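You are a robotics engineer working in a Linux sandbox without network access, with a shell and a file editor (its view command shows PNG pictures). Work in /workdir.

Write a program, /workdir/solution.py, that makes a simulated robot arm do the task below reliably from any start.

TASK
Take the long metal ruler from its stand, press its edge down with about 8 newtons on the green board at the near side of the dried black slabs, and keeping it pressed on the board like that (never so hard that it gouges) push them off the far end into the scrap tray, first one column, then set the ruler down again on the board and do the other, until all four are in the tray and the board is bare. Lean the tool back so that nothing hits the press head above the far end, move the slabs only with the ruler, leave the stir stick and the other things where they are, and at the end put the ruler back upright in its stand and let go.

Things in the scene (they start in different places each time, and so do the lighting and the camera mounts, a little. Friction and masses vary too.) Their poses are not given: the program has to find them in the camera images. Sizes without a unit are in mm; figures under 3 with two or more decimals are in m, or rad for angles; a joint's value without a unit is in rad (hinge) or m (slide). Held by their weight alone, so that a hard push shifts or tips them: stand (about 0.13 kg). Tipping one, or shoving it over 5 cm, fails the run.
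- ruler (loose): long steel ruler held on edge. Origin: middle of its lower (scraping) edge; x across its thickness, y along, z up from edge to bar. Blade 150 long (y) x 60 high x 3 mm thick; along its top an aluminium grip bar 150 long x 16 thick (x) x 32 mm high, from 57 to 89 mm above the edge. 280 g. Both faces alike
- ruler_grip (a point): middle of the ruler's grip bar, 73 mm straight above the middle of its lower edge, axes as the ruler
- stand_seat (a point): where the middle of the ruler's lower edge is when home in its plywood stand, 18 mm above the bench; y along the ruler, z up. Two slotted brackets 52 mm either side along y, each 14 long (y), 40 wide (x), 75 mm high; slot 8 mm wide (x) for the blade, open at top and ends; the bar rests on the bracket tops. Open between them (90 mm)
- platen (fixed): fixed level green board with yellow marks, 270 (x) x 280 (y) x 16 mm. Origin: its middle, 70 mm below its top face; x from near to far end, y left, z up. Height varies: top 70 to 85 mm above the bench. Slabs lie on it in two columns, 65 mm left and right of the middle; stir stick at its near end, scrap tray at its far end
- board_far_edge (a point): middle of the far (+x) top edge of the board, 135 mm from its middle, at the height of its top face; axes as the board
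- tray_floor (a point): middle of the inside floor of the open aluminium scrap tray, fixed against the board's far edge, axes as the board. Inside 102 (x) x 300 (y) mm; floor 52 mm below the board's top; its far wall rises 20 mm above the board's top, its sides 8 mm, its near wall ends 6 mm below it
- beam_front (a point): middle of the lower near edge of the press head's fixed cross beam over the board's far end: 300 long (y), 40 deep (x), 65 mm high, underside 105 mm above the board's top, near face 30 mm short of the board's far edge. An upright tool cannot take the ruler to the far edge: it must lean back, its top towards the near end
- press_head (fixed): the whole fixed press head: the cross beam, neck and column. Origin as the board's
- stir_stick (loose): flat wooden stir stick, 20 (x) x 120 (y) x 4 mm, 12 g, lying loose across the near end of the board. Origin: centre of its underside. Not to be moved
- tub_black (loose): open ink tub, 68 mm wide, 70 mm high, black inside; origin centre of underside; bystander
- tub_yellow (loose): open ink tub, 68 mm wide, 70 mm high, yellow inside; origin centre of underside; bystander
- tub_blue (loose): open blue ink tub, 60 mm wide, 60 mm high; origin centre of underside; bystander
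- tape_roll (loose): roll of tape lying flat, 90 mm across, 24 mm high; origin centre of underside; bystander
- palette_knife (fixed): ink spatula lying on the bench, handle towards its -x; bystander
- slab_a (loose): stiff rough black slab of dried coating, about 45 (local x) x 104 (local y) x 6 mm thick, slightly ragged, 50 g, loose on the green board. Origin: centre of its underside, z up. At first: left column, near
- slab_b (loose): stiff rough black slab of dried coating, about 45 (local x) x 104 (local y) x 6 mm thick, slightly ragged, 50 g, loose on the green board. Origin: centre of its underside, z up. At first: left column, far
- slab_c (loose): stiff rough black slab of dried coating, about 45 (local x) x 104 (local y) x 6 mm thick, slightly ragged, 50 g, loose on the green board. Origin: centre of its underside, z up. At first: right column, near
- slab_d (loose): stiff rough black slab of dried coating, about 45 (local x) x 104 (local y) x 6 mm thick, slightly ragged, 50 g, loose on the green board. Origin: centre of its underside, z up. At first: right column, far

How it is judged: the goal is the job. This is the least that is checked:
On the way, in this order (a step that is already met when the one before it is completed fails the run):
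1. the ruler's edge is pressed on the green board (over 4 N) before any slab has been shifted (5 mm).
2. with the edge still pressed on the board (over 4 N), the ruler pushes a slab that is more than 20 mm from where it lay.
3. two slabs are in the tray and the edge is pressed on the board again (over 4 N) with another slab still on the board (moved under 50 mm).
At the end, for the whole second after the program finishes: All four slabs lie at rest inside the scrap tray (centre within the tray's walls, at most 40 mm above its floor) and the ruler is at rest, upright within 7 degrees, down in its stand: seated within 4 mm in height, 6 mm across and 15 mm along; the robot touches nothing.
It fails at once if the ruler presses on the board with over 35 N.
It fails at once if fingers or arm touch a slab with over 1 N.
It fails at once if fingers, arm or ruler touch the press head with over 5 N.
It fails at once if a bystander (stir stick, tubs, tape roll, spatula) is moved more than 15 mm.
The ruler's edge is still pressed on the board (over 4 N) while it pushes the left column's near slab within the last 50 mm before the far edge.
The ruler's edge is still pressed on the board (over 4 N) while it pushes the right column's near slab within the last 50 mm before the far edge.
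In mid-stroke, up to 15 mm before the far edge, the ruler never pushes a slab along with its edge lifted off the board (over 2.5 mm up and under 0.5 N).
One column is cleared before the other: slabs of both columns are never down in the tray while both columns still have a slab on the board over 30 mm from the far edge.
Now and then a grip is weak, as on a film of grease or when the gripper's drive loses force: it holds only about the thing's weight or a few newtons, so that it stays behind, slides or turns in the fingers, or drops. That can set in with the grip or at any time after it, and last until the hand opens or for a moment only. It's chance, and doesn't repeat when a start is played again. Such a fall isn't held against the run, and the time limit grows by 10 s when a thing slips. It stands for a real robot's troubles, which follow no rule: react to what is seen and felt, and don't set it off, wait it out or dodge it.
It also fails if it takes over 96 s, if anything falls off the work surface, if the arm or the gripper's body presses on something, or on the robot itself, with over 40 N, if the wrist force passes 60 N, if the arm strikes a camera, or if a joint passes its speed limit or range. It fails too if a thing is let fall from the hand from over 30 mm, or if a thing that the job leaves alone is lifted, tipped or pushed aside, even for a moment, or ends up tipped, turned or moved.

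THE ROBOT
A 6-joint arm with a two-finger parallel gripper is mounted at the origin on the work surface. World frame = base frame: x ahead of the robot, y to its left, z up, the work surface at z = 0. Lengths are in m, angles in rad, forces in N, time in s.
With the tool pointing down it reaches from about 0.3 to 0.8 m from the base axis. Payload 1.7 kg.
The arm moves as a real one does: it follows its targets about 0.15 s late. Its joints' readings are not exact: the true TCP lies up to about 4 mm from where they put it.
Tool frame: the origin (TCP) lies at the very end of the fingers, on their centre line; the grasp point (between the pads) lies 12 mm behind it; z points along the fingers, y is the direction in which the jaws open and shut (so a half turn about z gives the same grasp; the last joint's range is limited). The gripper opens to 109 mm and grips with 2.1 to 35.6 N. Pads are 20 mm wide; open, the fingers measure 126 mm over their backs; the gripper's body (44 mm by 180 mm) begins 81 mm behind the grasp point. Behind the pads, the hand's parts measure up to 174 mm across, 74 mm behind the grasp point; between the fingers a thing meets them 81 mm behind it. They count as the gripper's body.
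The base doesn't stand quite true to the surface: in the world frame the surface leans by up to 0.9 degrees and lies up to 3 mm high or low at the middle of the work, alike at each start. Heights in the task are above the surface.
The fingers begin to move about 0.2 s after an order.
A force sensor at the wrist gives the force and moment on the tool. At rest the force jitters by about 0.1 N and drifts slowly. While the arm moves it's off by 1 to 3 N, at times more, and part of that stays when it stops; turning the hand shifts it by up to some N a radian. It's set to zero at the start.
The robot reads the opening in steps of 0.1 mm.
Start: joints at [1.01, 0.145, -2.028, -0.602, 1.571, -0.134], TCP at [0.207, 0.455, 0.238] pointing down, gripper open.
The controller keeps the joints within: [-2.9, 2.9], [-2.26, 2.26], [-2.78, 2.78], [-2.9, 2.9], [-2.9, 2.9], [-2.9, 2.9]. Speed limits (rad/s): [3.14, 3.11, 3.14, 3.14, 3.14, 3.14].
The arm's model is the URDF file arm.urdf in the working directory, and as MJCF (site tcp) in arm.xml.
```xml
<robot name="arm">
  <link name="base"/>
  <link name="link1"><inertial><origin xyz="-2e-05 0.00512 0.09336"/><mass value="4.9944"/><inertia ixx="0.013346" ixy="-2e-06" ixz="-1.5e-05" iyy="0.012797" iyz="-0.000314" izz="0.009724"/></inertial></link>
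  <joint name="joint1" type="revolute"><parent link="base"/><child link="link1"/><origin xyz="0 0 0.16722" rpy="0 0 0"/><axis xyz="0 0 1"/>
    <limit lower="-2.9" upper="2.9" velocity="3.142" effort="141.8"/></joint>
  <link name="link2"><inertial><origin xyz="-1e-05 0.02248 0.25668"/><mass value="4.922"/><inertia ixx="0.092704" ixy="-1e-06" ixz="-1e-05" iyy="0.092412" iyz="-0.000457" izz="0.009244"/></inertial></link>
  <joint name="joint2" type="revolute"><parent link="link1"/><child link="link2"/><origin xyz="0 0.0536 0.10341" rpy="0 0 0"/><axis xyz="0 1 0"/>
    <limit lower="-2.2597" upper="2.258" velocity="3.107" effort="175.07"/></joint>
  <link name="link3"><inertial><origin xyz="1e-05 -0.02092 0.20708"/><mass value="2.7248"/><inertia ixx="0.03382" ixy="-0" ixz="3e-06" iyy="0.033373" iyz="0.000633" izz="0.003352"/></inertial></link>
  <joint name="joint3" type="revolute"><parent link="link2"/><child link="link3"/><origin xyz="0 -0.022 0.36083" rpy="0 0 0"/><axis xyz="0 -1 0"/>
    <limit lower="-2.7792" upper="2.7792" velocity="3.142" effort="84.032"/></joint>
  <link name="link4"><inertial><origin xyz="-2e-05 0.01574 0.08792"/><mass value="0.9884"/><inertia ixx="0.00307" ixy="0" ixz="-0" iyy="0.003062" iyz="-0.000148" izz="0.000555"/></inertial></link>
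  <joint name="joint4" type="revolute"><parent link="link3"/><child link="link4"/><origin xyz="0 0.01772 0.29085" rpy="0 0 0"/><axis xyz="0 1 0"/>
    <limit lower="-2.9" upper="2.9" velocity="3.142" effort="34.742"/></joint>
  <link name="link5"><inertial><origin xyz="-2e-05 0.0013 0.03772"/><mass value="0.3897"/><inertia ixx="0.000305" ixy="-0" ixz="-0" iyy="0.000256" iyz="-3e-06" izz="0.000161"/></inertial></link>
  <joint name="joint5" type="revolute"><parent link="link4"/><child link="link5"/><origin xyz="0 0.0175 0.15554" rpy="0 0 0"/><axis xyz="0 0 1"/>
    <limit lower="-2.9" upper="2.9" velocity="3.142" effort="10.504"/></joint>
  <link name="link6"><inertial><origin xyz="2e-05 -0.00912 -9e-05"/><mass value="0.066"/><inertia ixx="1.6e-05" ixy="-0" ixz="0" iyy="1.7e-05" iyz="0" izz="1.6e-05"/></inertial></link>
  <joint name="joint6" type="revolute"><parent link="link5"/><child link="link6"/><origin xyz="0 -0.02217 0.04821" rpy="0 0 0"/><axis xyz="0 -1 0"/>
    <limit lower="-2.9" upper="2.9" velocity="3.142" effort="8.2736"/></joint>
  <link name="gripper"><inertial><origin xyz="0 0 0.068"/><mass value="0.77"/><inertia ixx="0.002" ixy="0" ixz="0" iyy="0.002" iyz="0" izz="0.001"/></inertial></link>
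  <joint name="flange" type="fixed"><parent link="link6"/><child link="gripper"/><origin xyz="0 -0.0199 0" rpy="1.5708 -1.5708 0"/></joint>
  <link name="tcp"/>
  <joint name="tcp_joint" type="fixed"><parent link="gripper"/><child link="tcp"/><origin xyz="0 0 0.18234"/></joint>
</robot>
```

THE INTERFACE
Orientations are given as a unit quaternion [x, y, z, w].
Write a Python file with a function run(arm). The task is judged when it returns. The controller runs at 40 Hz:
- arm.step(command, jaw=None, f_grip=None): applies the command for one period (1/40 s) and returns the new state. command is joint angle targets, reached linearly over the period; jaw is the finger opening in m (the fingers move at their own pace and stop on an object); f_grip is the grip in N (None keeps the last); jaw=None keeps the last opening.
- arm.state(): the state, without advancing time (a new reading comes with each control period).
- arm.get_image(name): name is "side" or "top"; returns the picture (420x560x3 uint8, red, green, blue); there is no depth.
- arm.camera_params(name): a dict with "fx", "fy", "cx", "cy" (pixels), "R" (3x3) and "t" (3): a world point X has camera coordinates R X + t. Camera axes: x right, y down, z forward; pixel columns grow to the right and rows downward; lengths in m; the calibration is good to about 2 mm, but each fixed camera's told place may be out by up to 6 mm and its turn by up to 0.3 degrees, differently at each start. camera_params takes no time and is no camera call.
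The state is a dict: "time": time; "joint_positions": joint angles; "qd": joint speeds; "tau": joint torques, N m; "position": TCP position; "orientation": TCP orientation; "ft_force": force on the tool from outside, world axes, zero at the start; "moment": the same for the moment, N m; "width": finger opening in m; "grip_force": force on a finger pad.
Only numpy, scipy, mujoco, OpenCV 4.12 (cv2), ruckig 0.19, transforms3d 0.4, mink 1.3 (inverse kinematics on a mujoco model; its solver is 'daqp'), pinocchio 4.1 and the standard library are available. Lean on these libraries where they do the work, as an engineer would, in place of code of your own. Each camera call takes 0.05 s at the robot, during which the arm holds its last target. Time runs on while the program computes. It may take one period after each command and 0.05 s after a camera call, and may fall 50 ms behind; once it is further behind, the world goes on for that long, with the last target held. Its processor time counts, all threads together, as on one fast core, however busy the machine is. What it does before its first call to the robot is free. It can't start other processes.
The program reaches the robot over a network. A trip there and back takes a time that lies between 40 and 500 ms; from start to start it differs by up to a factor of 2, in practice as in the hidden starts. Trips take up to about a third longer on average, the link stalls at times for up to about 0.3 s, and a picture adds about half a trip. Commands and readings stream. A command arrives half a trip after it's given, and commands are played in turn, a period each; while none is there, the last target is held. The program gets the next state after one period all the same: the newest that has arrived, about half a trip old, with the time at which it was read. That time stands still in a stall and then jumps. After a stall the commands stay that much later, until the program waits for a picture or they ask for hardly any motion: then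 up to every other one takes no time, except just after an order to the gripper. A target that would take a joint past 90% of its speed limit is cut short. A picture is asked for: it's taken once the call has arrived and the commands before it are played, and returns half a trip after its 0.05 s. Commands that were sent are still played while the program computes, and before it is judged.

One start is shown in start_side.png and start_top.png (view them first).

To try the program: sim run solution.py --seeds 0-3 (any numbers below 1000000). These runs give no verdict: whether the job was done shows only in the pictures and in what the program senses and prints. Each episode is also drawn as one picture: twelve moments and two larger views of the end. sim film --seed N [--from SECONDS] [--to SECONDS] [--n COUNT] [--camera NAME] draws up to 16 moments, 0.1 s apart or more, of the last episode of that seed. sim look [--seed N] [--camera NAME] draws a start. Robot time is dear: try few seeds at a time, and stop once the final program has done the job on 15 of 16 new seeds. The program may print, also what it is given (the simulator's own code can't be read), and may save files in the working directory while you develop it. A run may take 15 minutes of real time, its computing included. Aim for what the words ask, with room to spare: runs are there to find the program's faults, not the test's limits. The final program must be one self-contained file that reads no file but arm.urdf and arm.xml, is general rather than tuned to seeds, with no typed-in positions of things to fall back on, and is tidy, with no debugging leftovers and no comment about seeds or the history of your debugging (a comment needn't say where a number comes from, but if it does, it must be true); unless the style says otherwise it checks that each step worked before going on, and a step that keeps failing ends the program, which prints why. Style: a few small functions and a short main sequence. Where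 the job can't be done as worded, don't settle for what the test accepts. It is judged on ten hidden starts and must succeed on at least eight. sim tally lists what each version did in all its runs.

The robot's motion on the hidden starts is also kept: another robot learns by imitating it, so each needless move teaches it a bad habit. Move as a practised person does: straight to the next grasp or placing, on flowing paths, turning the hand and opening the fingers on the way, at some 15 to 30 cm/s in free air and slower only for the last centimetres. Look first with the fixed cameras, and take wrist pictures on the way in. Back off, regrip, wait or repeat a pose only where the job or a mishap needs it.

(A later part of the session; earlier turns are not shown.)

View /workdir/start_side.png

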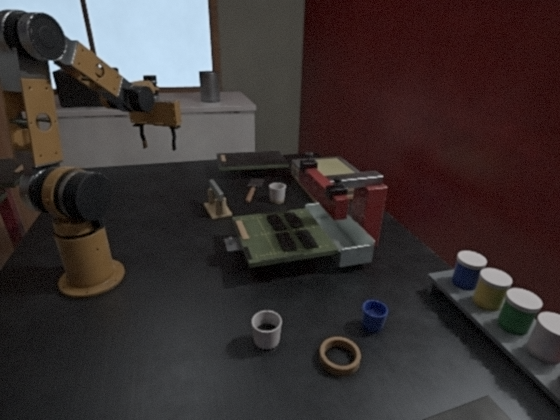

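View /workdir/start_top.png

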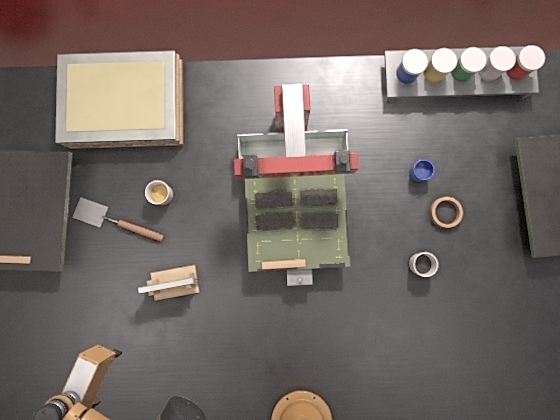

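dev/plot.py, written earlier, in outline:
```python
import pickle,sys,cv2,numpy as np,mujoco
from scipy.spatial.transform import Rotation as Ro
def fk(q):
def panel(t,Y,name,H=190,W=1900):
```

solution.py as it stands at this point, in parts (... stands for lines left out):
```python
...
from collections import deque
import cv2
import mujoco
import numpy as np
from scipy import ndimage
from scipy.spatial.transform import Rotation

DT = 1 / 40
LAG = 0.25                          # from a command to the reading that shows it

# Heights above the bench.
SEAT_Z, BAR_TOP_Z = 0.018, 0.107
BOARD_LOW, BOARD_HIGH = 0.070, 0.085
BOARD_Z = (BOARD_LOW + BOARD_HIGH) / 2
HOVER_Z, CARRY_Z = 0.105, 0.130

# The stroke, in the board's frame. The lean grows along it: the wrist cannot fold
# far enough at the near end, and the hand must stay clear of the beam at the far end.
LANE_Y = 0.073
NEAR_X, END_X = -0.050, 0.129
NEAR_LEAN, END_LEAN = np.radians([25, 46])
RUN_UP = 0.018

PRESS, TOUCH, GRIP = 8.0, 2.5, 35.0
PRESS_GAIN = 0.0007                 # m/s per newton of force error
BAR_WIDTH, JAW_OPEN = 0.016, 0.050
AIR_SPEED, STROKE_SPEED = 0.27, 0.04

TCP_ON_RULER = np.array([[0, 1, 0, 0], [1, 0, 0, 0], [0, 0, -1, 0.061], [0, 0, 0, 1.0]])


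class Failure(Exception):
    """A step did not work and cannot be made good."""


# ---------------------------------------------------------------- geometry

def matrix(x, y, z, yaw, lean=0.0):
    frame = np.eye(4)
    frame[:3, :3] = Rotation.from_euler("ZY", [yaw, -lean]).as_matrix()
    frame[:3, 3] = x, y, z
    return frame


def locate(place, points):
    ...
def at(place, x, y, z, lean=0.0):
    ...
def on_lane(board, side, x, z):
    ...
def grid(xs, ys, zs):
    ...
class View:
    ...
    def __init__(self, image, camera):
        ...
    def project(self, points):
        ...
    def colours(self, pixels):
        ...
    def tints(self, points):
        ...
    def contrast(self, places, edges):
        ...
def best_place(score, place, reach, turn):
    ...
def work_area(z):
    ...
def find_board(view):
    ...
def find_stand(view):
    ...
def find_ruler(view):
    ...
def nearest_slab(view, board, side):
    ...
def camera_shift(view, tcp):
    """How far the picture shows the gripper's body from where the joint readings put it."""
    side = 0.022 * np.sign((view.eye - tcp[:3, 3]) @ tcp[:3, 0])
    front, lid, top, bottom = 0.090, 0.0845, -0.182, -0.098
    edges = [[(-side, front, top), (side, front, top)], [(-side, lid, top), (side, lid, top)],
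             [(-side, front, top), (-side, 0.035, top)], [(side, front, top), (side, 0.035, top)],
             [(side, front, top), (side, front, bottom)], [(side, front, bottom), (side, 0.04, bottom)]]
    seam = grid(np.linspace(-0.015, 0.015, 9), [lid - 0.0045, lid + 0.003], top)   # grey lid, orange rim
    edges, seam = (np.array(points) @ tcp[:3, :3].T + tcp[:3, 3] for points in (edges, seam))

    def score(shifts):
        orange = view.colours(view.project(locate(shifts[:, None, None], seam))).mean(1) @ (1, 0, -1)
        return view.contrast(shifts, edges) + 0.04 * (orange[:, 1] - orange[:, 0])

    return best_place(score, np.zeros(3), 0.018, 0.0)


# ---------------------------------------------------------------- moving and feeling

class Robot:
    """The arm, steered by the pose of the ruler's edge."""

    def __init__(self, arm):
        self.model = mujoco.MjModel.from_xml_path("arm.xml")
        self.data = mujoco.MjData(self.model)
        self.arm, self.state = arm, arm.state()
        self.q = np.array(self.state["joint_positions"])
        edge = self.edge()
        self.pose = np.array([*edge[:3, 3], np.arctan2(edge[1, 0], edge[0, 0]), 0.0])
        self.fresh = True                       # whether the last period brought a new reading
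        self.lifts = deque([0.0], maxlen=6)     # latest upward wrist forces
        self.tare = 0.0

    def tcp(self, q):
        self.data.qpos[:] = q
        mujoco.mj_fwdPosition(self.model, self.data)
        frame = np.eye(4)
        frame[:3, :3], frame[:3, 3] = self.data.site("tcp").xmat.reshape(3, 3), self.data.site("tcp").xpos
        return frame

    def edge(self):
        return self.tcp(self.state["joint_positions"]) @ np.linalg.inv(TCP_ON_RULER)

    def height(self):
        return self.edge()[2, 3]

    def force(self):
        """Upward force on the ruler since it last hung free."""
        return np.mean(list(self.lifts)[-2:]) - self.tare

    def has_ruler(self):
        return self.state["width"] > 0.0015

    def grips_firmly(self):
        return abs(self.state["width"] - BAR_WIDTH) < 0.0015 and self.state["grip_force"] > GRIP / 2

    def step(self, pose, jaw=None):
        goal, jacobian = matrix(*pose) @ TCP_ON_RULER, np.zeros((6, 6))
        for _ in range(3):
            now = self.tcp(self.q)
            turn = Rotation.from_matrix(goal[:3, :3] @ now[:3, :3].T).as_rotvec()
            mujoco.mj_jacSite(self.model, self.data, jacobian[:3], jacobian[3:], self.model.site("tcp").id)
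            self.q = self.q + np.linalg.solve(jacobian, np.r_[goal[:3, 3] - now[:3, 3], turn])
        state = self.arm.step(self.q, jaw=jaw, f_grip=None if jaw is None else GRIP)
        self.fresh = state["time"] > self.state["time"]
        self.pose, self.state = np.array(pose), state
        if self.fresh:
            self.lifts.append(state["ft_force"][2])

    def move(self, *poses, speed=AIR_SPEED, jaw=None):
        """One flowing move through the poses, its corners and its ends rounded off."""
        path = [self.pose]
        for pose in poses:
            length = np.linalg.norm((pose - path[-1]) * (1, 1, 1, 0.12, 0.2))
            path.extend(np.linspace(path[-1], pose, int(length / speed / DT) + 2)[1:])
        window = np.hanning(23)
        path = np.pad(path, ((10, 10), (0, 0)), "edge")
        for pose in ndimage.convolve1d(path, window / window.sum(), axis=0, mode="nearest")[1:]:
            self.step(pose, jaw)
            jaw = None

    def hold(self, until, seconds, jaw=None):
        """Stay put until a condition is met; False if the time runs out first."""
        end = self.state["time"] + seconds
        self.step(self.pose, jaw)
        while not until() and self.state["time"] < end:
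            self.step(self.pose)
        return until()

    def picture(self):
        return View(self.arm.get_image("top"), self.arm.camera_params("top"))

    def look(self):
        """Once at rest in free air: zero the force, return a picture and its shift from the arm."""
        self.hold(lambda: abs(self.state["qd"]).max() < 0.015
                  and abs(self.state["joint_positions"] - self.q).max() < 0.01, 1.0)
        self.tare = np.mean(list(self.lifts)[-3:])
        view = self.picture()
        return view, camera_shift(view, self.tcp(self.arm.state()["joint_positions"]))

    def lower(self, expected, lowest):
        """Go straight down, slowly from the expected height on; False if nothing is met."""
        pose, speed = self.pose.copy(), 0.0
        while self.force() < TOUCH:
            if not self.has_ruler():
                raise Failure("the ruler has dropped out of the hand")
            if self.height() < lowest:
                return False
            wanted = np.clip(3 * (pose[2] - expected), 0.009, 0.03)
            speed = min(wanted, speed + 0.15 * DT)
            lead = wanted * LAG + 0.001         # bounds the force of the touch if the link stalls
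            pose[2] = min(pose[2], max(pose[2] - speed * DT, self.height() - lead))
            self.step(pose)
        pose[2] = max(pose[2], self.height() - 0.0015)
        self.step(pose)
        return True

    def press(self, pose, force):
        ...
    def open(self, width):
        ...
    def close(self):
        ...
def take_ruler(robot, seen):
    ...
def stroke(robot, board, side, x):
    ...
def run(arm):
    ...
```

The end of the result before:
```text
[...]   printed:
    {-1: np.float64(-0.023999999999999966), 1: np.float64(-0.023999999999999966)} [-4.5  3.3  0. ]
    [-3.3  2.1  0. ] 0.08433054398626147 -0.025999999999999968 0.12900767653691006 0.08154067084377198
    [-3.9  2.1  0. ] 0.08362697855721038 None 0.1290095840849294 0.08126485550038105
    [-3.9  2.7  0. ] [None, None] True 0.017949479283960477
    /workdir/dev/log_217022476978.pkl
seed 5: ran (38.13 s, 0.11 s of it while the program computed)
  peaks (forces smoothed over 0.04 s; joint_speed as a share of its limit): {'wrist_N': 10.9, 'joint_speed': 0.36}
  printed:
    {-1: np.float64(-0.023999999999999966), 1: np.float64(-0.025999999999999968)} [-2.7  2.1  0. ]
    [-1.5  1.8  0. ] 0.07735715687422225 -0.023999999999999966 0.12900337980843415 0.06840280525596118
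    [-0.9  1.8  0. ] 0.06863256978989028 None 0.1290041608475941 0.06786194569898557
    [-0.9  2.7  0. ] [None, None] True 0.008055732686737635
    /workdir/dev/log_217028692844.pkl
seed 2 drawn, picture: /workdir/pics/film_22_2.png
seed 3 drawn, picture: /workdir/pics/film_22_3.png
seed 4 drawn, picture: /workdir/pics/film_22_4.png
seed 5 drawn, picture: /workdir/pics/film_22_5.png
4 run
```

```bash
cd /workdir/dev; python plot.py log_217028692844.pkl; cp p.png p2.png; python plot.py log_217024316505.pkl
```

View /workdir/dev/p.png

View /workdir/dev/p2.png

View /workdir/pics/film_22_5.png

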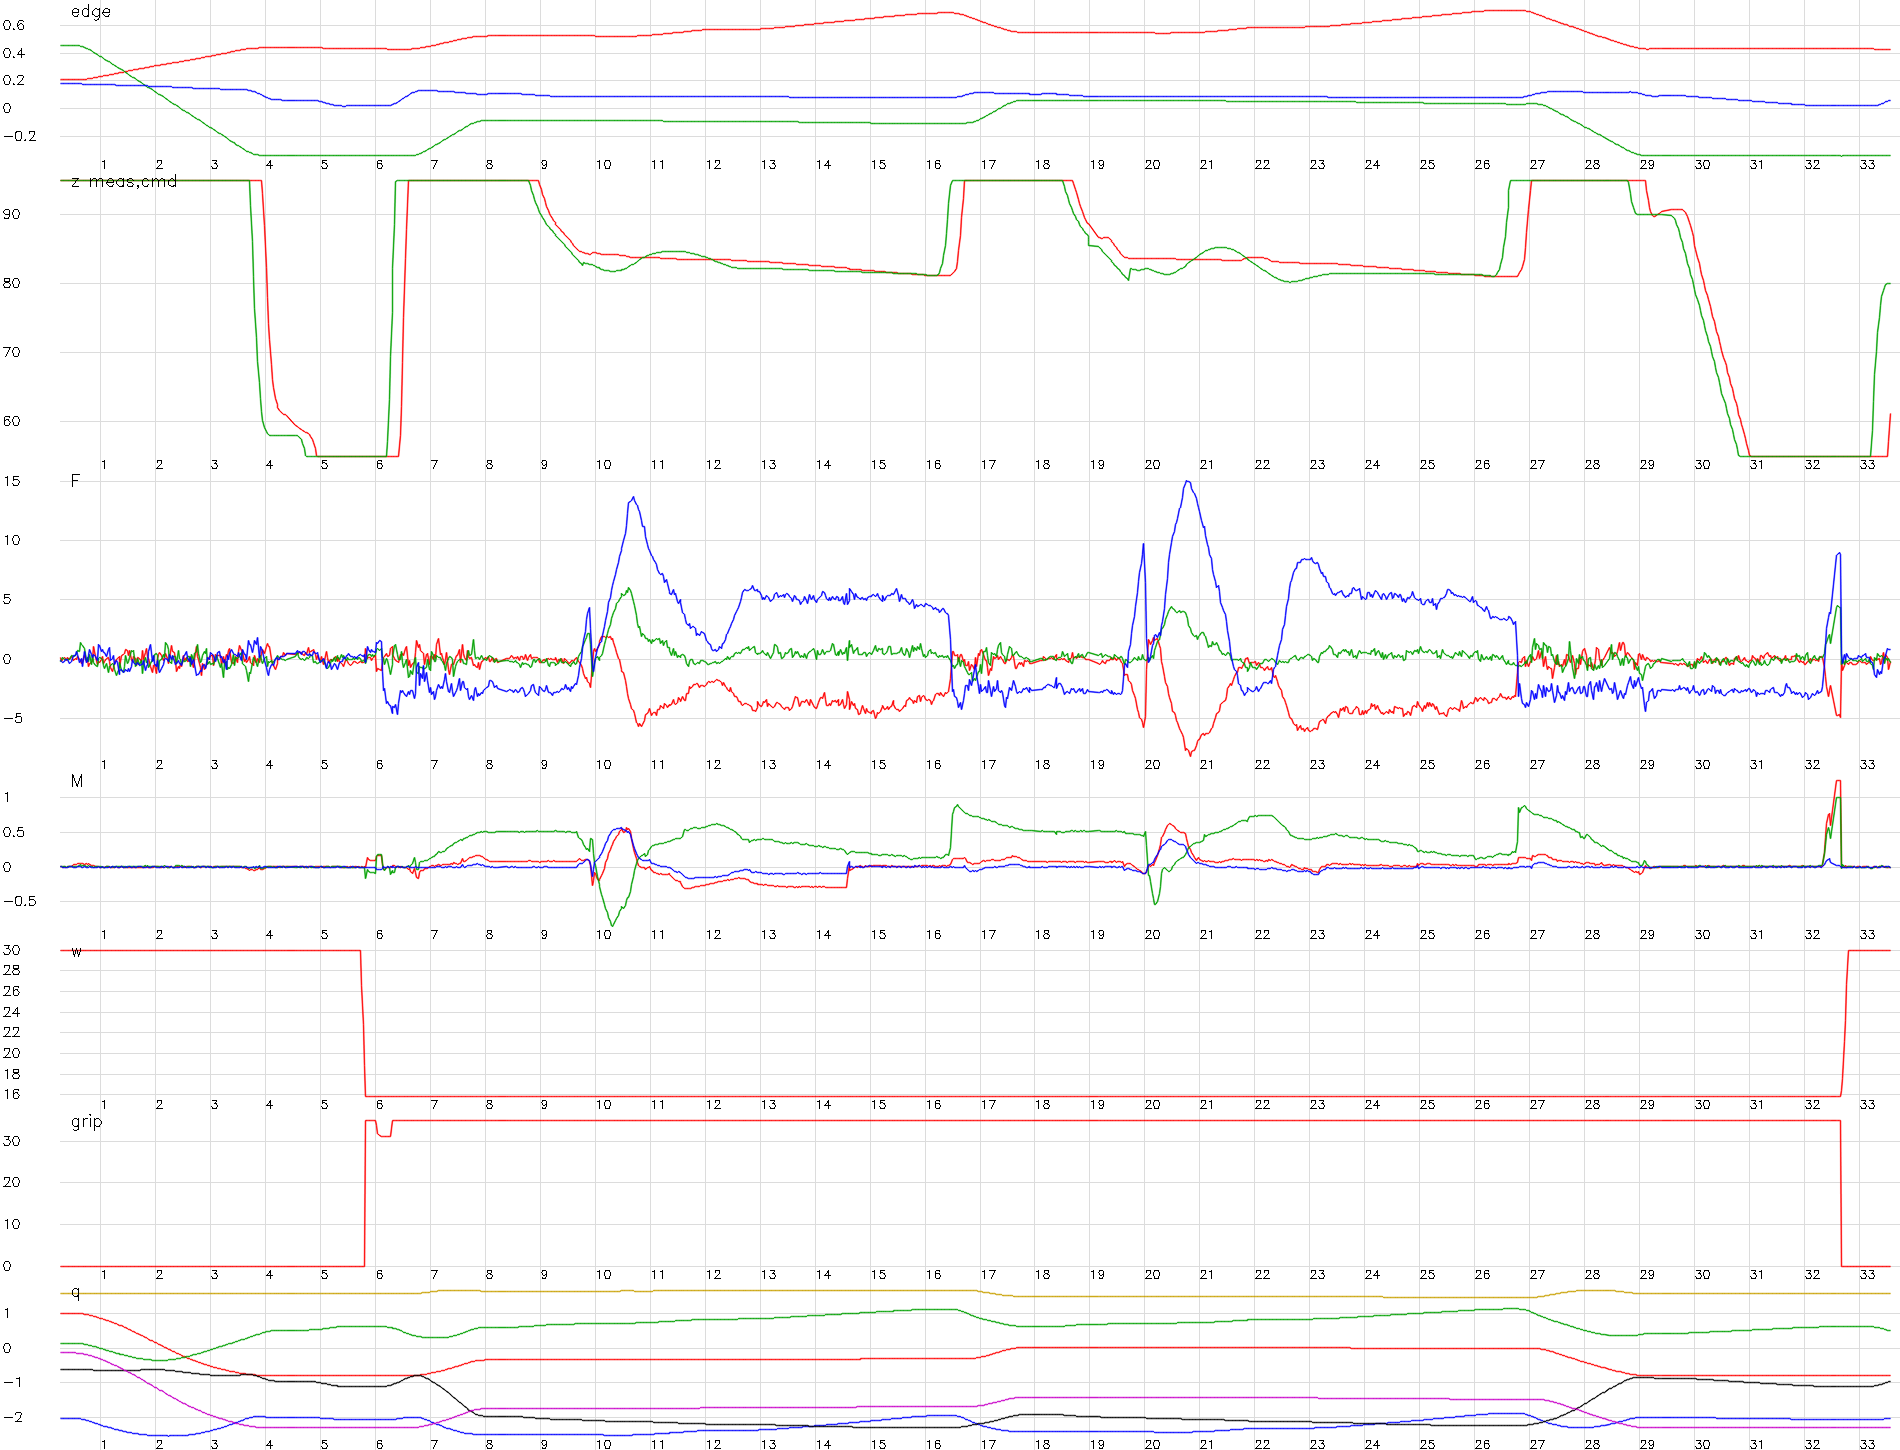

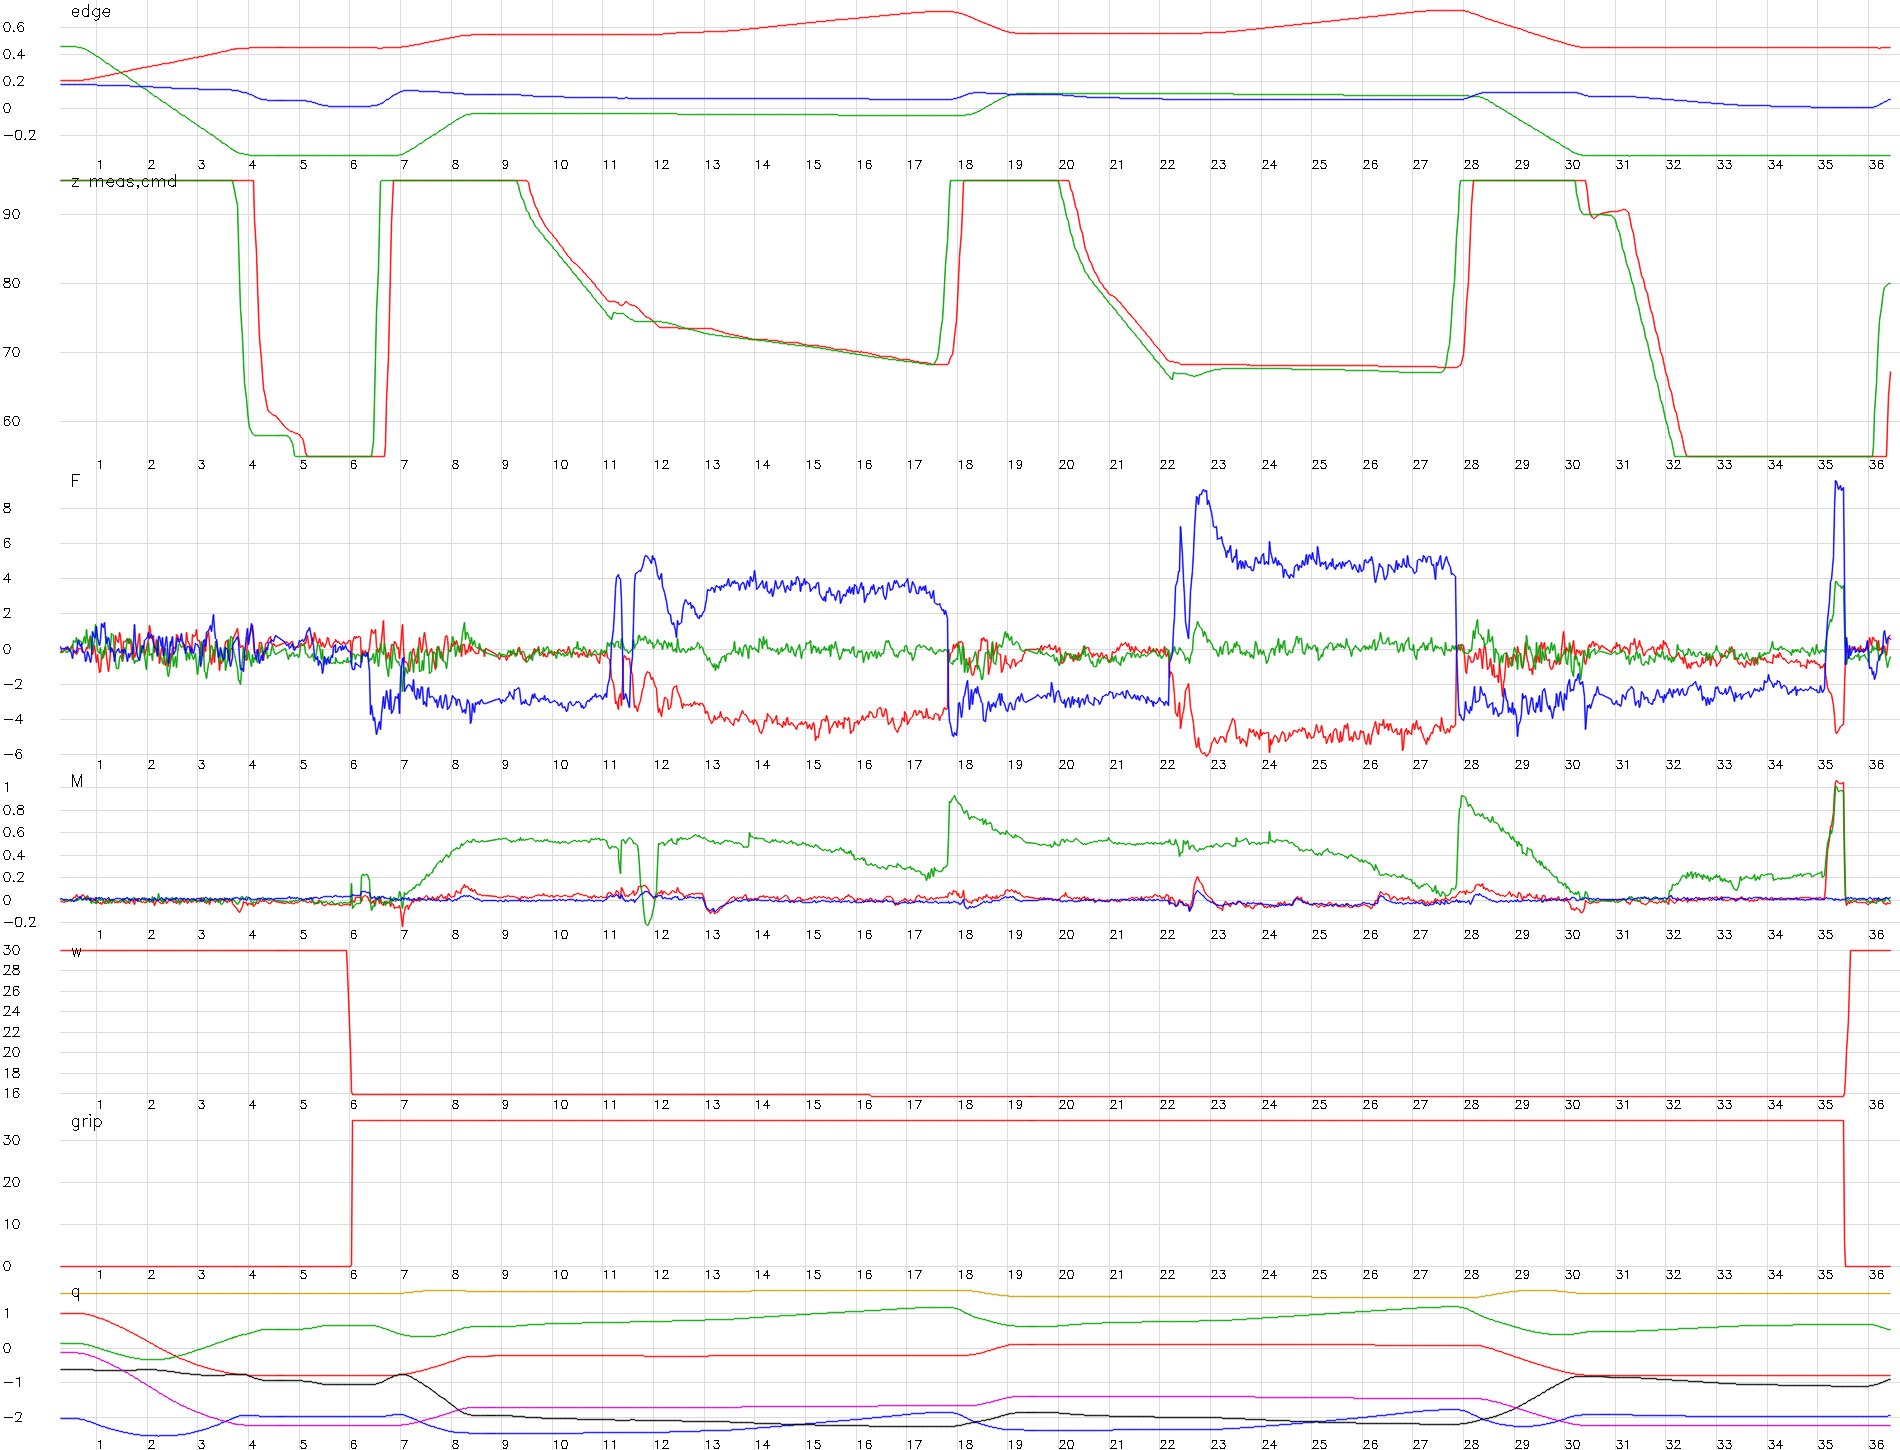

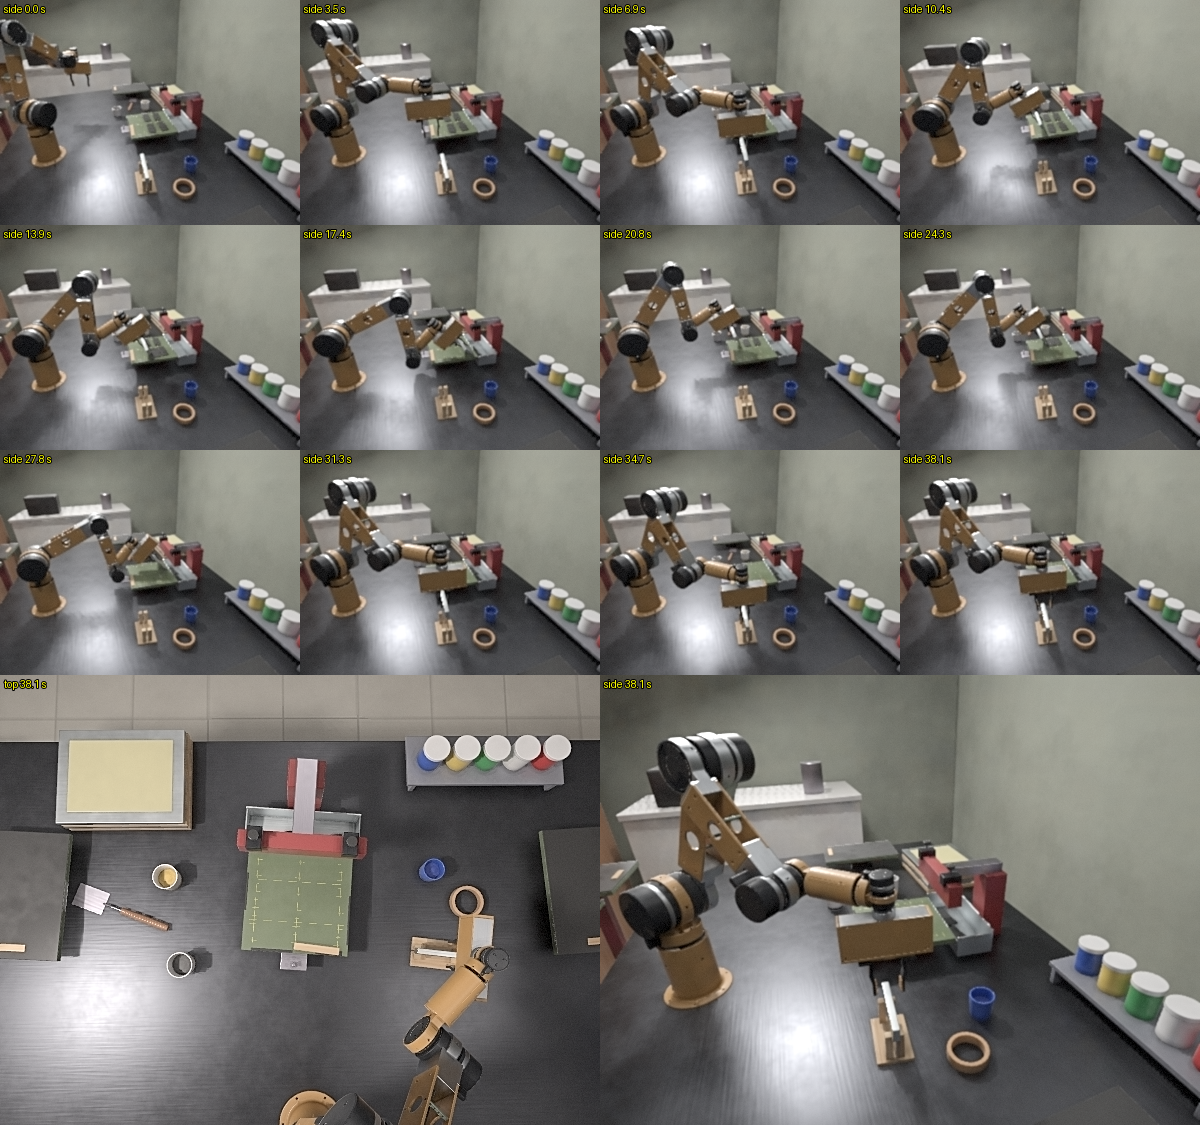

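```bash
cd /workdir; python - <<'E'
s=open('solution.py').read()
s=s.replace('''    """A step did not work and cannot be made good."""
''','''    """A step did not work and cannot be made good."""


class Dropped(Exception):
    """The ruler has left the fingers."""
''')
s=s.replace("AIR_SPEED, STROKE_SPEED = 0.27, 0.04","AIR_SPEED, STROKE_SPEED = 0.27, 0.05")
s=s.replace("SEAT_Z, BAR_TOP_Z = 0.018, 0.107","SEAT_Z, BRACKET_Z, BAR_TOP_Z = 0.018, 0.075, 0.107")
s=s.replace('''    return best_place(score, np.zeros(3), 0.018, 0.0)

''','''    return best_place(score, np.zeros(3), 0.018, 0.0)


def ruler_is_home(view, stand):
    """Whether the pale bar shows against the plywood, on the half that the hand leaves in sight."""
    ys = np.linspace(0.030, 0.060, 16) * np.sign(view.eye[1] - stand[1])
    points = locate(stand, grid(np.linspace(-0.018, 0.018, 37), ys, BAR_TOP_Z))
    blue = view.colours(view.project(points))[..., 2].mean(1)
    return (blue[13:-13] / np.maximum(blue[:-26], blue[26:])).max() > 1.25


class Scene:
    """Where things are as the camera sees them, and what the arm has learnt about them."""

    def __init__(self, view):
        self.board, self.stand = find_board(view), find_ruler(view)
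        self.stand_shift = np.zeros(3)          # camera shift at the stand
        self.level = None                       # height at which the edge meets the board
        sides = (1, -1) if self.stand[1] > self.board[1] else (-1, 1)
        self.slabs = dict.fromkeys(sides)       # near side of each column, None once it is bare
        self.survey(view)
        if None in self.slabs.values():
            raise Failure("the two columns of slabs are not in sight")

    def survey(self, view, hidden=None):
        for side in self.slabs:
            if side != hidden:
                self.slabs[side] = nearest_slab(view, self.board, side)

    def next_column(self):
        return next((side for side, x in self.slabs.items() if x is not None), None)

''')
s=s.replace('''        self.tare = 0.0
''','''        self.tare = 0.0
        self.holding = False
''')
s=s.replace('''    def has_ruler(self):
        return self.state["width"] > 0.0015

''','')
a=s.index('            self.lifts.append(state');b=s.index("    def hold(")
s=s[:a]+'''            self.lifts.append(state["ft_force"][2])
        if np.linalg.norm(state["ft_force"]) > 40:
            raise Failure("the hand has run into something")
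        if self.holding and state["width"] < 0.002:
            self.holding = False
            raise Dropped

    def press(self, pose, force):
        """One period towards the pose, at whatever height keeps that force on the edge."""
        rise = PRESS_GAIN * DT * (self.force() - force) * self.fresh
        self.step([*pose[:2], self.pose[2] + rise, *pose[3:]])

    def path(self, poses, speed):
        """A flowing path through the poses, its corners and its ends rounded off."""
        path = [self.pose]
        for pose in poses:
            length = np.linalg.norm((pose - path[-1]) * (1, 1, 1, 0.12, 0.2))
            path.extend(np.linspace(path[-1], pose, int(length / speed / DT) + 2)[1:])
        window = np.hanning(23)
        path = np.pad(path, ((10, 10), (0, 0)), "edge")
        return ndimage.convolve1d(path, window / window.sum(), axis=0, mode="nearest")[1:]

    def move(self, *poses, speed=AIR_SPEED, jaw=None):
        for pose in self.path(poses, speed):
            self.step(pose, jaw)
            jaw = None

'''+s[b:]
a=s.index("    def lower(")
s=s[:a]+'''    def lower(self, goal, lowest):
        """Go down through the goal, slowly from its height on; False if nothing is met."""
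        pose, speed = self.pose.copy(), 0.0
        while self.force() < TOUCH:
            if self.height() < lowest:
                return False
            wanted = np.clip(3 * (pose[2] - goal[2]), 0.009, 0.035)
            speed = min(wanted, speed + 0.15 * DT)
            lead = wanted * LAG + 0.001         # bounds the force of the touch if the link stalls
            z = min(pose[2] - 0.001 * DT, max(pose[2] - speed * DT, self.height() - lead))
            pose += np.clip(0.3 * (goal - pose), -0.0005, 0.0005)
            pose[2] = z
            self.step(pose)
        pose[2] = max(pose[2], self.height() - 0.0015)
        self.step(pose)
        return True

    def open(self, width):
        self.holding = False
        if not self.hold(lambda: self.state["width"] > min(width - 0.002, 0.03), 2.0, jaw=width):
            raise Failure("the gripper does not open")

    def grasp(self):
        for _ in range(3):
            if self.hold(self.grips_firmly, 1.5, jaw=0.0):
                self.holding = True
                return
            self.open(JAW_AJAR)
        raise Failure("no firm grip on the ruler's bar")


# ---------------------------------------------------------------- the job

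def take_ruler(robot, scene):
    """Grip the ruler in its stand; return the way up out of the slots."""
    robot.move(at(scene.stand, 0, 0, min(CARRY_Z, robot.pose[2])), at(scene.stand, 0, 0, SEAT_Z + 0.04),
               jaw=JAW_OPEN)
    _, scene.stand_shift = robot.look()
    stand = scene.stand - scene.stand_shift
    robot.move(at(stand, 0, 0, SEAT_Z), speed=0.12)
    robot.grasp()
    return [at(stand, 0, 0, CARRY_Z + 0.01)]


def stroke(robot, board, side, x):
    """Push from x to the far edge, only while pressing. Return the x reached: less if the grip gives."""
    speed, floor, deadline = 0.0, -np.inf, robot.state["time"] + 15
    while x < END_X:
        floor = max(floor - MAX_SLOPE * speed * DT, robot.height() - MAX_SINK)
        if robot.height() < floor or not robot.grips_firmly():
            break
        if robot.state["time"] > deadline or np.linalg.norm(robot.state["ft_force"][:2]) > 20:
            raise Failure("the ruler is stuck on the board")
        wanted = STROKE_SPEED * np.clip((robot.force() - 4.5) / 2, 0, 1)
        speed += np.clip(wanted - speed, -0.15 * DT, 0.05 * DT)
        speed = min(speed, np.sqrt(0.08 * (END_X - x)))
        x += speed * DT
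        robot.press(on_lane(board, side, x, 0), PRESS)
    return x


def regrip(robot, board, side, x, level):
    """Stand the ruler up on the board, back from the slabs and the beam, and grip it afresh."""
    upright = at(board, min(x - 0.01, NEAR_X), side * LANE_Y, level)
    for pose in robot.path([upright], 0.08):
        robot.press(pose, TOUCH)
    robot.lower(upright, robot.height() - 0.004)
    robot.open(JAW_AJAR)
    robot.move(upright)
    robot.grasp()


def scrape(robot, scene, board, side):
    """Set the edge down before a column and push it off; return the way up from the board."""
    x = scene.slabs[side] - RUN_UP
    if not robot.lower(on_lane(board, side, x, scene.level or BOARD_HIGH), BOARD_LOW - 0.015):
        raise Failure("the ruler's edge does not meet the board")
    scene.level = scene.level or min(robot.height(), BOARD_HIGH + 0.003)
    x = stroke(robot, board, side, x)
    if x >= END_X:
        scene.slabs[side] = None
        return [on_lane(board, side, x - 0.003, scene.level + 0.015), on_lane(board, side, x - 0.05, 0.12)]
    print("The ruler slips in the fingers: gripping it afresh.")
    scene.slabs[side] = max(x, scene.slabs[side])
    regrip(robot, board, side, x, scene.level)
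    return [robot.pose + (0, 0, 0.015, 0, 0)]


def clear_board(robot, scene, way):
    """Scrape until the camera sees both columns bare; end above the stand and return the shift there."""
    for _ in range(8):
        side = scene.next_column()
        if side:
            robot.move(*way, on_lane(scene.board - scene.stand_shift, side, scene.slabs[side] - RUN_UP, HOVER_Z))
        else:
            stand = scene.stand - scene.stand_shift
            robot.move(*way, at(stand, 0, 0, CARRY_Z), at(stand, 0, 0, BRACKET_Z + 0.02))
        view, shift = robot.look()
        scene.survey(view, hidden=side)
        if scene.next_column() != side:
            way = [robot.pose + (0, 0, 0.025, 0, 0)]
        elif side:
            way = scrape(robot, scene, scene.board - shift, side)
        else:
            return shift
    raise Failure("slabs are still on the board after repeated strokes")


def put_back(robot, scene, shift):
    """Lower the blade into the slots until the bar rests on the brackets."""
    stand = scene.stand - (scene.stand_shift + shift) / 2
    for across in 0, 0.003, -0.003, 0.006, -0.006:
        robot.lower(at(stand, across, 0, SEAT_Z), SEAT_Z - 0.012)
        if robot.height() < (SEAT_Z + BRACKET_Z) / 2:
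            return
        robot.move(at(stand, across, 0, robot.height() + 0.015), speed=0.1)
    raise Failure("the blade does not go into the stand's slots")


def let_go(robot, scene):
    """Open the hand, rise clear and see that the ruler stands in its stand."""
    robot.open(JAW_OPEN)
    robot.move(robot.pose + (0, 0, max(0.0, 0.08 - robot.pose[2]), 0, 0))
    if not ruler_is_home(robot.picture(), scene.stand):
        raise Failure("the ruler is neither in the hand nor in its stand")


def run(arm):
    robot = Robot(arm)
    try:
        scene = Scene(robot.picture())
        for _ in range(3):
            try:
                way = take_ruler(robot, scene)
                shift = clear_board(robot, scene, way)
                put_back(robot, scene, shift)
            except Dropped:
                print("The ruler has slid out of the fingers.")
            let_go(robot, scene)
            if scene.next_column() is None:
                print("Done: the board is bare and the ruler is back in its stand.")
                return
        raise Failure("the ruler keeps sliding out of the fingers")
    except Failure as failure:
        print("Stopped:", failure)
'''
s=s.replace("BAR_WIDTH, JAW_OPEN = 0.016, 0.050","MAX_SINK, MAX_SLOPE = 0.003, 0.03   # a hand that sinks more than this is sliding down the ruler\nBAR_WIDTH, JAW_AJAR, JAW_OPEN = 0.016, 0.028, 0.050")
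open('solution.py','w').write(s)
E
cat > dev/an.py <<'E'
import sys,glob;sys.path.insert(0,'/workdir')
import solution as S,numpy as np,cv2
from scipy import ndimage
from plot import load,fk
np.set_printoptions(precision=1,suppress=True,linewidth=220)
def home(view,stand):
    ys = np.linspace(0.030, 0.060, 16) * np.sign(view.eye[1] - stand[1])
    p=S.locate(stand, S.grid(np.linspace(-0.018, 0.018, 37), ys, .107));blue = view.colours(view.project(p))[..., 2].mean(1);w=view.tints(p)[1].mean(1)
    return '%.2f/%.2f'%((blue[13:-13] / np.maximum(blue[:-26], blue[26:])).max(),(2*w[13:-13] /(w[:-26]+ w[26:])).min())
tiles=[]
for f in sys.argv[1:]:
    A,I=load(f);T=[(S.View(im,c),st,k) for n,im,c,st,k in I if n=='top'];sc=S.Scene(T[0][0]);t=A['time'];F=A['ft_force']
    print(f[-16:],'stand y %.2f'%sc.stand[1],'shifts',*[S.camera_shift(v,fk(st['joint_positions']))[:2]*1e3 for v,st,k in T[1:]])
    print('   home',*[home(v,sc.stand) for v,_,_ in T],'| q4min %.2f'%A['joint_positions'][:,3].min(),'stall %.2f'%np.diff(t)[[k for k in range(len(t)-1) if k+1 not in[x[2] for x in T]]].max())
    c,s=np.cos(sc.board[2]),np.sin(sc.board[2]);bx=(A['e'][:,:2]-sc.board[:2])@[c,s];by=(A['e'][:,:2]-sc.board[:2])@[-s,c]
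    for (v,st,k),(_,_,k2) in zip(T[2:],T[3:]):
        if k2<=k:continue
        f0=F[k-3:k,2].mean();fz=F[k:k2,2]-f0
        if abs(by[k])<.1:
            a=np.argmax(fz>2.5);b=np.argmax(bx[k:k2]);m=np.arange(a,b);m=m[(bx[k+m]>bx[k+a]+.012)&(bx[k+m]<bx[k+b]-.004)]
            if not len(m):print('   short t %.1f z %.1f peak %.1f'%(t[k+a],A['e'][k+a,2]*1e3,fz.max()));continue
            print('   stroke t %.1f-%.1f z %.1f>%.1f tare %.1f peak %.1f push min/mean/max %.1f %.1f %.1f'%(t[k+a],t[k+b],A['e'][k+a,2]*1e3,A['e'][k+m[-1],2]*1e3,f0,fz.max(),fz[m].min(),fz[m].mean(),fz[m].max()))
        elif A['width'][k]<.02:
            z=A['e'][k:k2,2];m=(z<.07)&(z>.025)&(A['width'][k:k2]<.02);g=np.argmax(A['grip_force']>20)
            print('   seat z %.1f peak %.1f rub %.2f Nm; vs grasp'%(z.min()*1e3,fz.max(),abs(A['moment'][k:k2][m,1]-A['moment'][k,1]).max()),(A['e'][k:k2][m][0,:2]-A['e'][g,:2])*1e3,'grasp z %.1f F'%(A['e'][g,2]*1e3),abs(F[g-4:g+8]).max(0))
    P=S.locate(sc.board,S.grid(np.arange(.29,-.16,-.0012),np.arange(.17,-.17,-.0012),.078));V=T[-1][0]
    sv=S.View(*I[-1][1:3]);u=sv.project(S.locate(sc.board,[.16,0,.06])).astype(int);cr=cv2.resize(sv.image[u[1]-47:u[1]+47,u[0]-35:u[0]+35],(276,375),interpolation=cv2.INTER_CUBIC)
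    tiles.append(np.hstack([V.colours(V.project(P))[:375],cr*min(3,110/cr.mean())]).clip(0,255).astype('u1'))
while len(tiles)%4:tiles.append(tiles[0]*0)
cv2.imwrite('/workdir/dev/f.png',np.vstack([np.hstack(tiles[i:i+4]) for i in range(0,len(tiles),4)])[...,::-1])
E
cat > dev/go.sh <<'E'
cd /workdir; cat solution.py dev/log.py $2 > dev/x.py; sim run dev/x.py --seeds $1 > dev/out.txt; grep -v -e printed: -e drawn dev/out.txt | sed 's/peaks.*limit)//'; python dev/an.py $(grep -o '/workdir/dev/log_.*pkl' dev/out.txt)
E
python dev/an.py dev/log_2170*.pkl; sh dev/go.sh 6-9
```

```text
217022205472.pkl stand y -0.34 shifts [ 3.6 -4.2] [ 0.9 -2.7] [ 0.6 -1.5] [ 3.9 -3.9] [ 3.3 -2.7]
   home 1.42/0.21 1.24/0.34 0.90/1.01 0.90/1.00 1.06/0.41 1.21/0.27 | q4min -2.33 stall 0.11
   stroke t 10.4-17.1 z 81.7>79.4 tare -3.2 peak 16.7 push min/mean/max 2.8 7.2 10.5
   stroke t 20.3-25.7 z 81.7>79.5 tare -3.5 peak 12.6 push min/mean/max 6.0 7.7 9.4
   seat z 17.0 peak 16.5 rub 0.01 Nm; vs grasp [-0.3  0.5] grasp z 18.5 F [5.5 1.4 3.9]
217022476978.pkl stand y -0.34 shifts [-4.5  3.3] [-3.3  2.1] [-3.9  2.1] [-3.9  2.7] [-4.2  4.2]
   home 1.31/0.21 0.95/0.41 1.02/0.91 1.02/0.92 0.96/0.60 0.85/0.41 | q4min -2.23 stall 0.23
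   stroke t 10.2-16.7 z 84.4>81.6 tare -3.2 peak 17.8 push min/mean/max 4.6 7.2 10.6
   stroke t 19.8-26.4 z 83.6>81.3 tare -2.8 peak 18.4 push min/mean/max 3.8 7.3 11.9
   seat z 17.0 peak 13.6 rub 0.02 Nm; vs grasp [0.8 0.3] grasp z 17.9 F [0.9 1.3 0.7]
217024316505.pkl stand y -0.34 shifts [8.1 0.3] [5.7 0.9] [5.7 2.4] [6.3 0.9] [6.9 1.5]
   home 1.70/0.17 1.53/0.26 0.94/0.99 0.98/0.97 1.24/0.42 1.51/0.24 | q4min -2.30 stall 0.19
   stroke t 9.8-16.4 z 84.5>81.2 tare -2.4 peak 16.2 push min/mean/max 3.1 7.0 9.7
   stroke t 19.7-26.8 z 83.7>81.0 tare -2.6 peak 17.8 push min/mean/max -0.4 6.8 11.2
   seat z 19.5 peak 11.6 rub 0.01 Nm; vs grasp [-0.2  0.1] grasp z 18.3 F [0.9 0.4 1.1]
217028692844.pkl stand y -0.35 shifts [-2.7  2.1] [-1.5  1.8] [-0.9  1.8] [-0.9  2.7] [-1.2  3.3]
   home 1.83/0.10 1.76/0.18 0.98/0.98 1.00/0.97 1.56/0.31 1.88/0.16 | q4min -2.25 stall 0.09
   stroke t 11.2-17.8 z 77.4>68.6 tare -3.1 peak 8.4 push min/mean/max 3.8 6.4 7.5
   stroke t 22.2-27.8 z 68.6>68.0 tare -3.0 peak 12.0 push min/mean/max 6.7 7.8 9.1
   seat z 7.0 peak 12.1 rub 0.27 Nm; vs grasp [0.4 0.3] grasp z 18.0 F [0.7 0.9 1.2]
seed 6: ran (33.13 s, 0.12 s of it while the program computed)
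  : {'wrist_N': 11.5, 'joint_speed': 0.35}
    Stopped: the ruler is neither in the hand nor in its stand
    /workdir/dev/log_217757986539.pkl
seed 7: ran (30.82 s, 0.12 s of it while the program computed)
  : {'wrist_N': 12.69, 'joint_speed': 0.38}
    Done: the board is bare and the ruler is back in its stand.
    /workdir/dev/log_217756170754.pkl
seed 8: ran (32.55 s, 0.12 s of it while the program computed)
  : {'wrist_N': 13.14, 'joint_speed': 0.45}
    Done: the board is bare and the ruler is back in its stand.
    /workdir/dev/log_217757800805.pkl
seed 9: ran (31.37 s, 0.12 s of it while the program computed)
  : {'wrist_N': 14.09, 'joint_speed': 0.36}
    Stopped: the ruler is neither in the hand nor in its stand
    /workdir/dev/log_217757368204.pkl
4 run
217757986539.pkl stand y 0.35 shifts [-4.8  0.9] [-3.  -0.3] [-2.1 -0.6] [-4.8  0. ] [-5.1 -0.6] [-5.1  0. ]
   home 1.56/0.21 1.30/0.25 1.02/0.95 1.02/0.95 1.08/0.38 1.23/0.25 1.23/0.26 | q4min -2.25 stall 0.20
   stroke t 9.0-14.3 z 77.9>74.7 tare -2.9 peak 9.9 push min/mean/max 5.2 7.3 8.9
   stroke t 18.0-24.2 z 77.5>74.6 tare -3.0 peak 11.9 push min/mean/max 2.9 7.3 10.0
   seat z 20.0 peak 13.0 rub 0.02 Nm; vs grasp [-0.1  0.4] grasp z 18.2 F [3.7 1.9 1.7]
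217756170754.pkl stand y 0.33 shifts [-3.9 -0.3] [-2.7  0. ] [-2.1  1.2] [-3.9 -0.6] [-4.2 -1.5] [-3.9 -0.9]
   home 1.50/0.12 1.48/0.14 1.02/0.93 1.02/0.94 1.36/0.21 1.38/0.14 1.37/0.14 | q4min -2.27 stall 0.28
   stroke t 8.2-13.7 z 80.9>78.4 tare -2.7 peak 9.5 push min/mean/max 4.2 7.3 8.5
   stroke t 16.9-21.8 z 80.7>78.4 tare -2.7 peak 10.1 push min/mean/max 6.6 7.7 8.7
   seat z 17.0 peak 14.3 rub 0.21 Nm; vs grasp [-0.1  0.1] grasp z 18.3 F [4.7 1.4 2.4]
217757800805.pkl stand y 0.34 shifts [0.6 0. ] [ 0.3 -0.6] [-0.3 -0.9] [0.6 0. ] [ 0.3 -0.9] [ 0.3 -0.3]
   home 1.56/0.16 1.38/0.32 0.98/1.00 0.99/0.98 1.26/0.44 1.49/0.29 1.44/0.29 | q4min -2.29 stall 0.26
   stroke t 9.3-14.3 z 74.4>71.9 tare -2.8 peak 10.9 push min/mean/max 5.6 7.3 8.5
   stroke t 17.9-23.6 z 73.8>71.6 tare -2.8 peak 13.3 push min/mean/max 5.5 7.1 8.8
   seat z 16.9 peak 14.1 rub 0.01 Nm; vs grasp [-0.4  0.2] grasp z 18.4 F [1.3 1.1 0.8]
217757368204.pkl stand y 0.36 shifts [6.  5.1] [6.3 4.5] [6.6 3.9] [6.  4.5] [5.7 3.9] [5.7 4.5]
   home 1.34/0.00 0.76/0.61 0.99/0.99 1.00/0.98 1.06/0.76 0.86/0.48 0.89/0.44 | q4min -2.24 stall 0.07
   stroke t 8.7-13.9 z 78.8>76.0 tare -3.2 peak 10.0 push min/mean/max 5.0 7.4 8.9
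   stroke t 17.3-22.2 z 78.0>75.7 tare -3.1 peak 12.5 push min/mean/max 6.0 7.3 8.9
   seat z 17.0 peak 15.1 rub 0.01 Nm; vs grasp [-0.2  0.2] grasp z 18.3 F [3.7 1.4 1.9]
```

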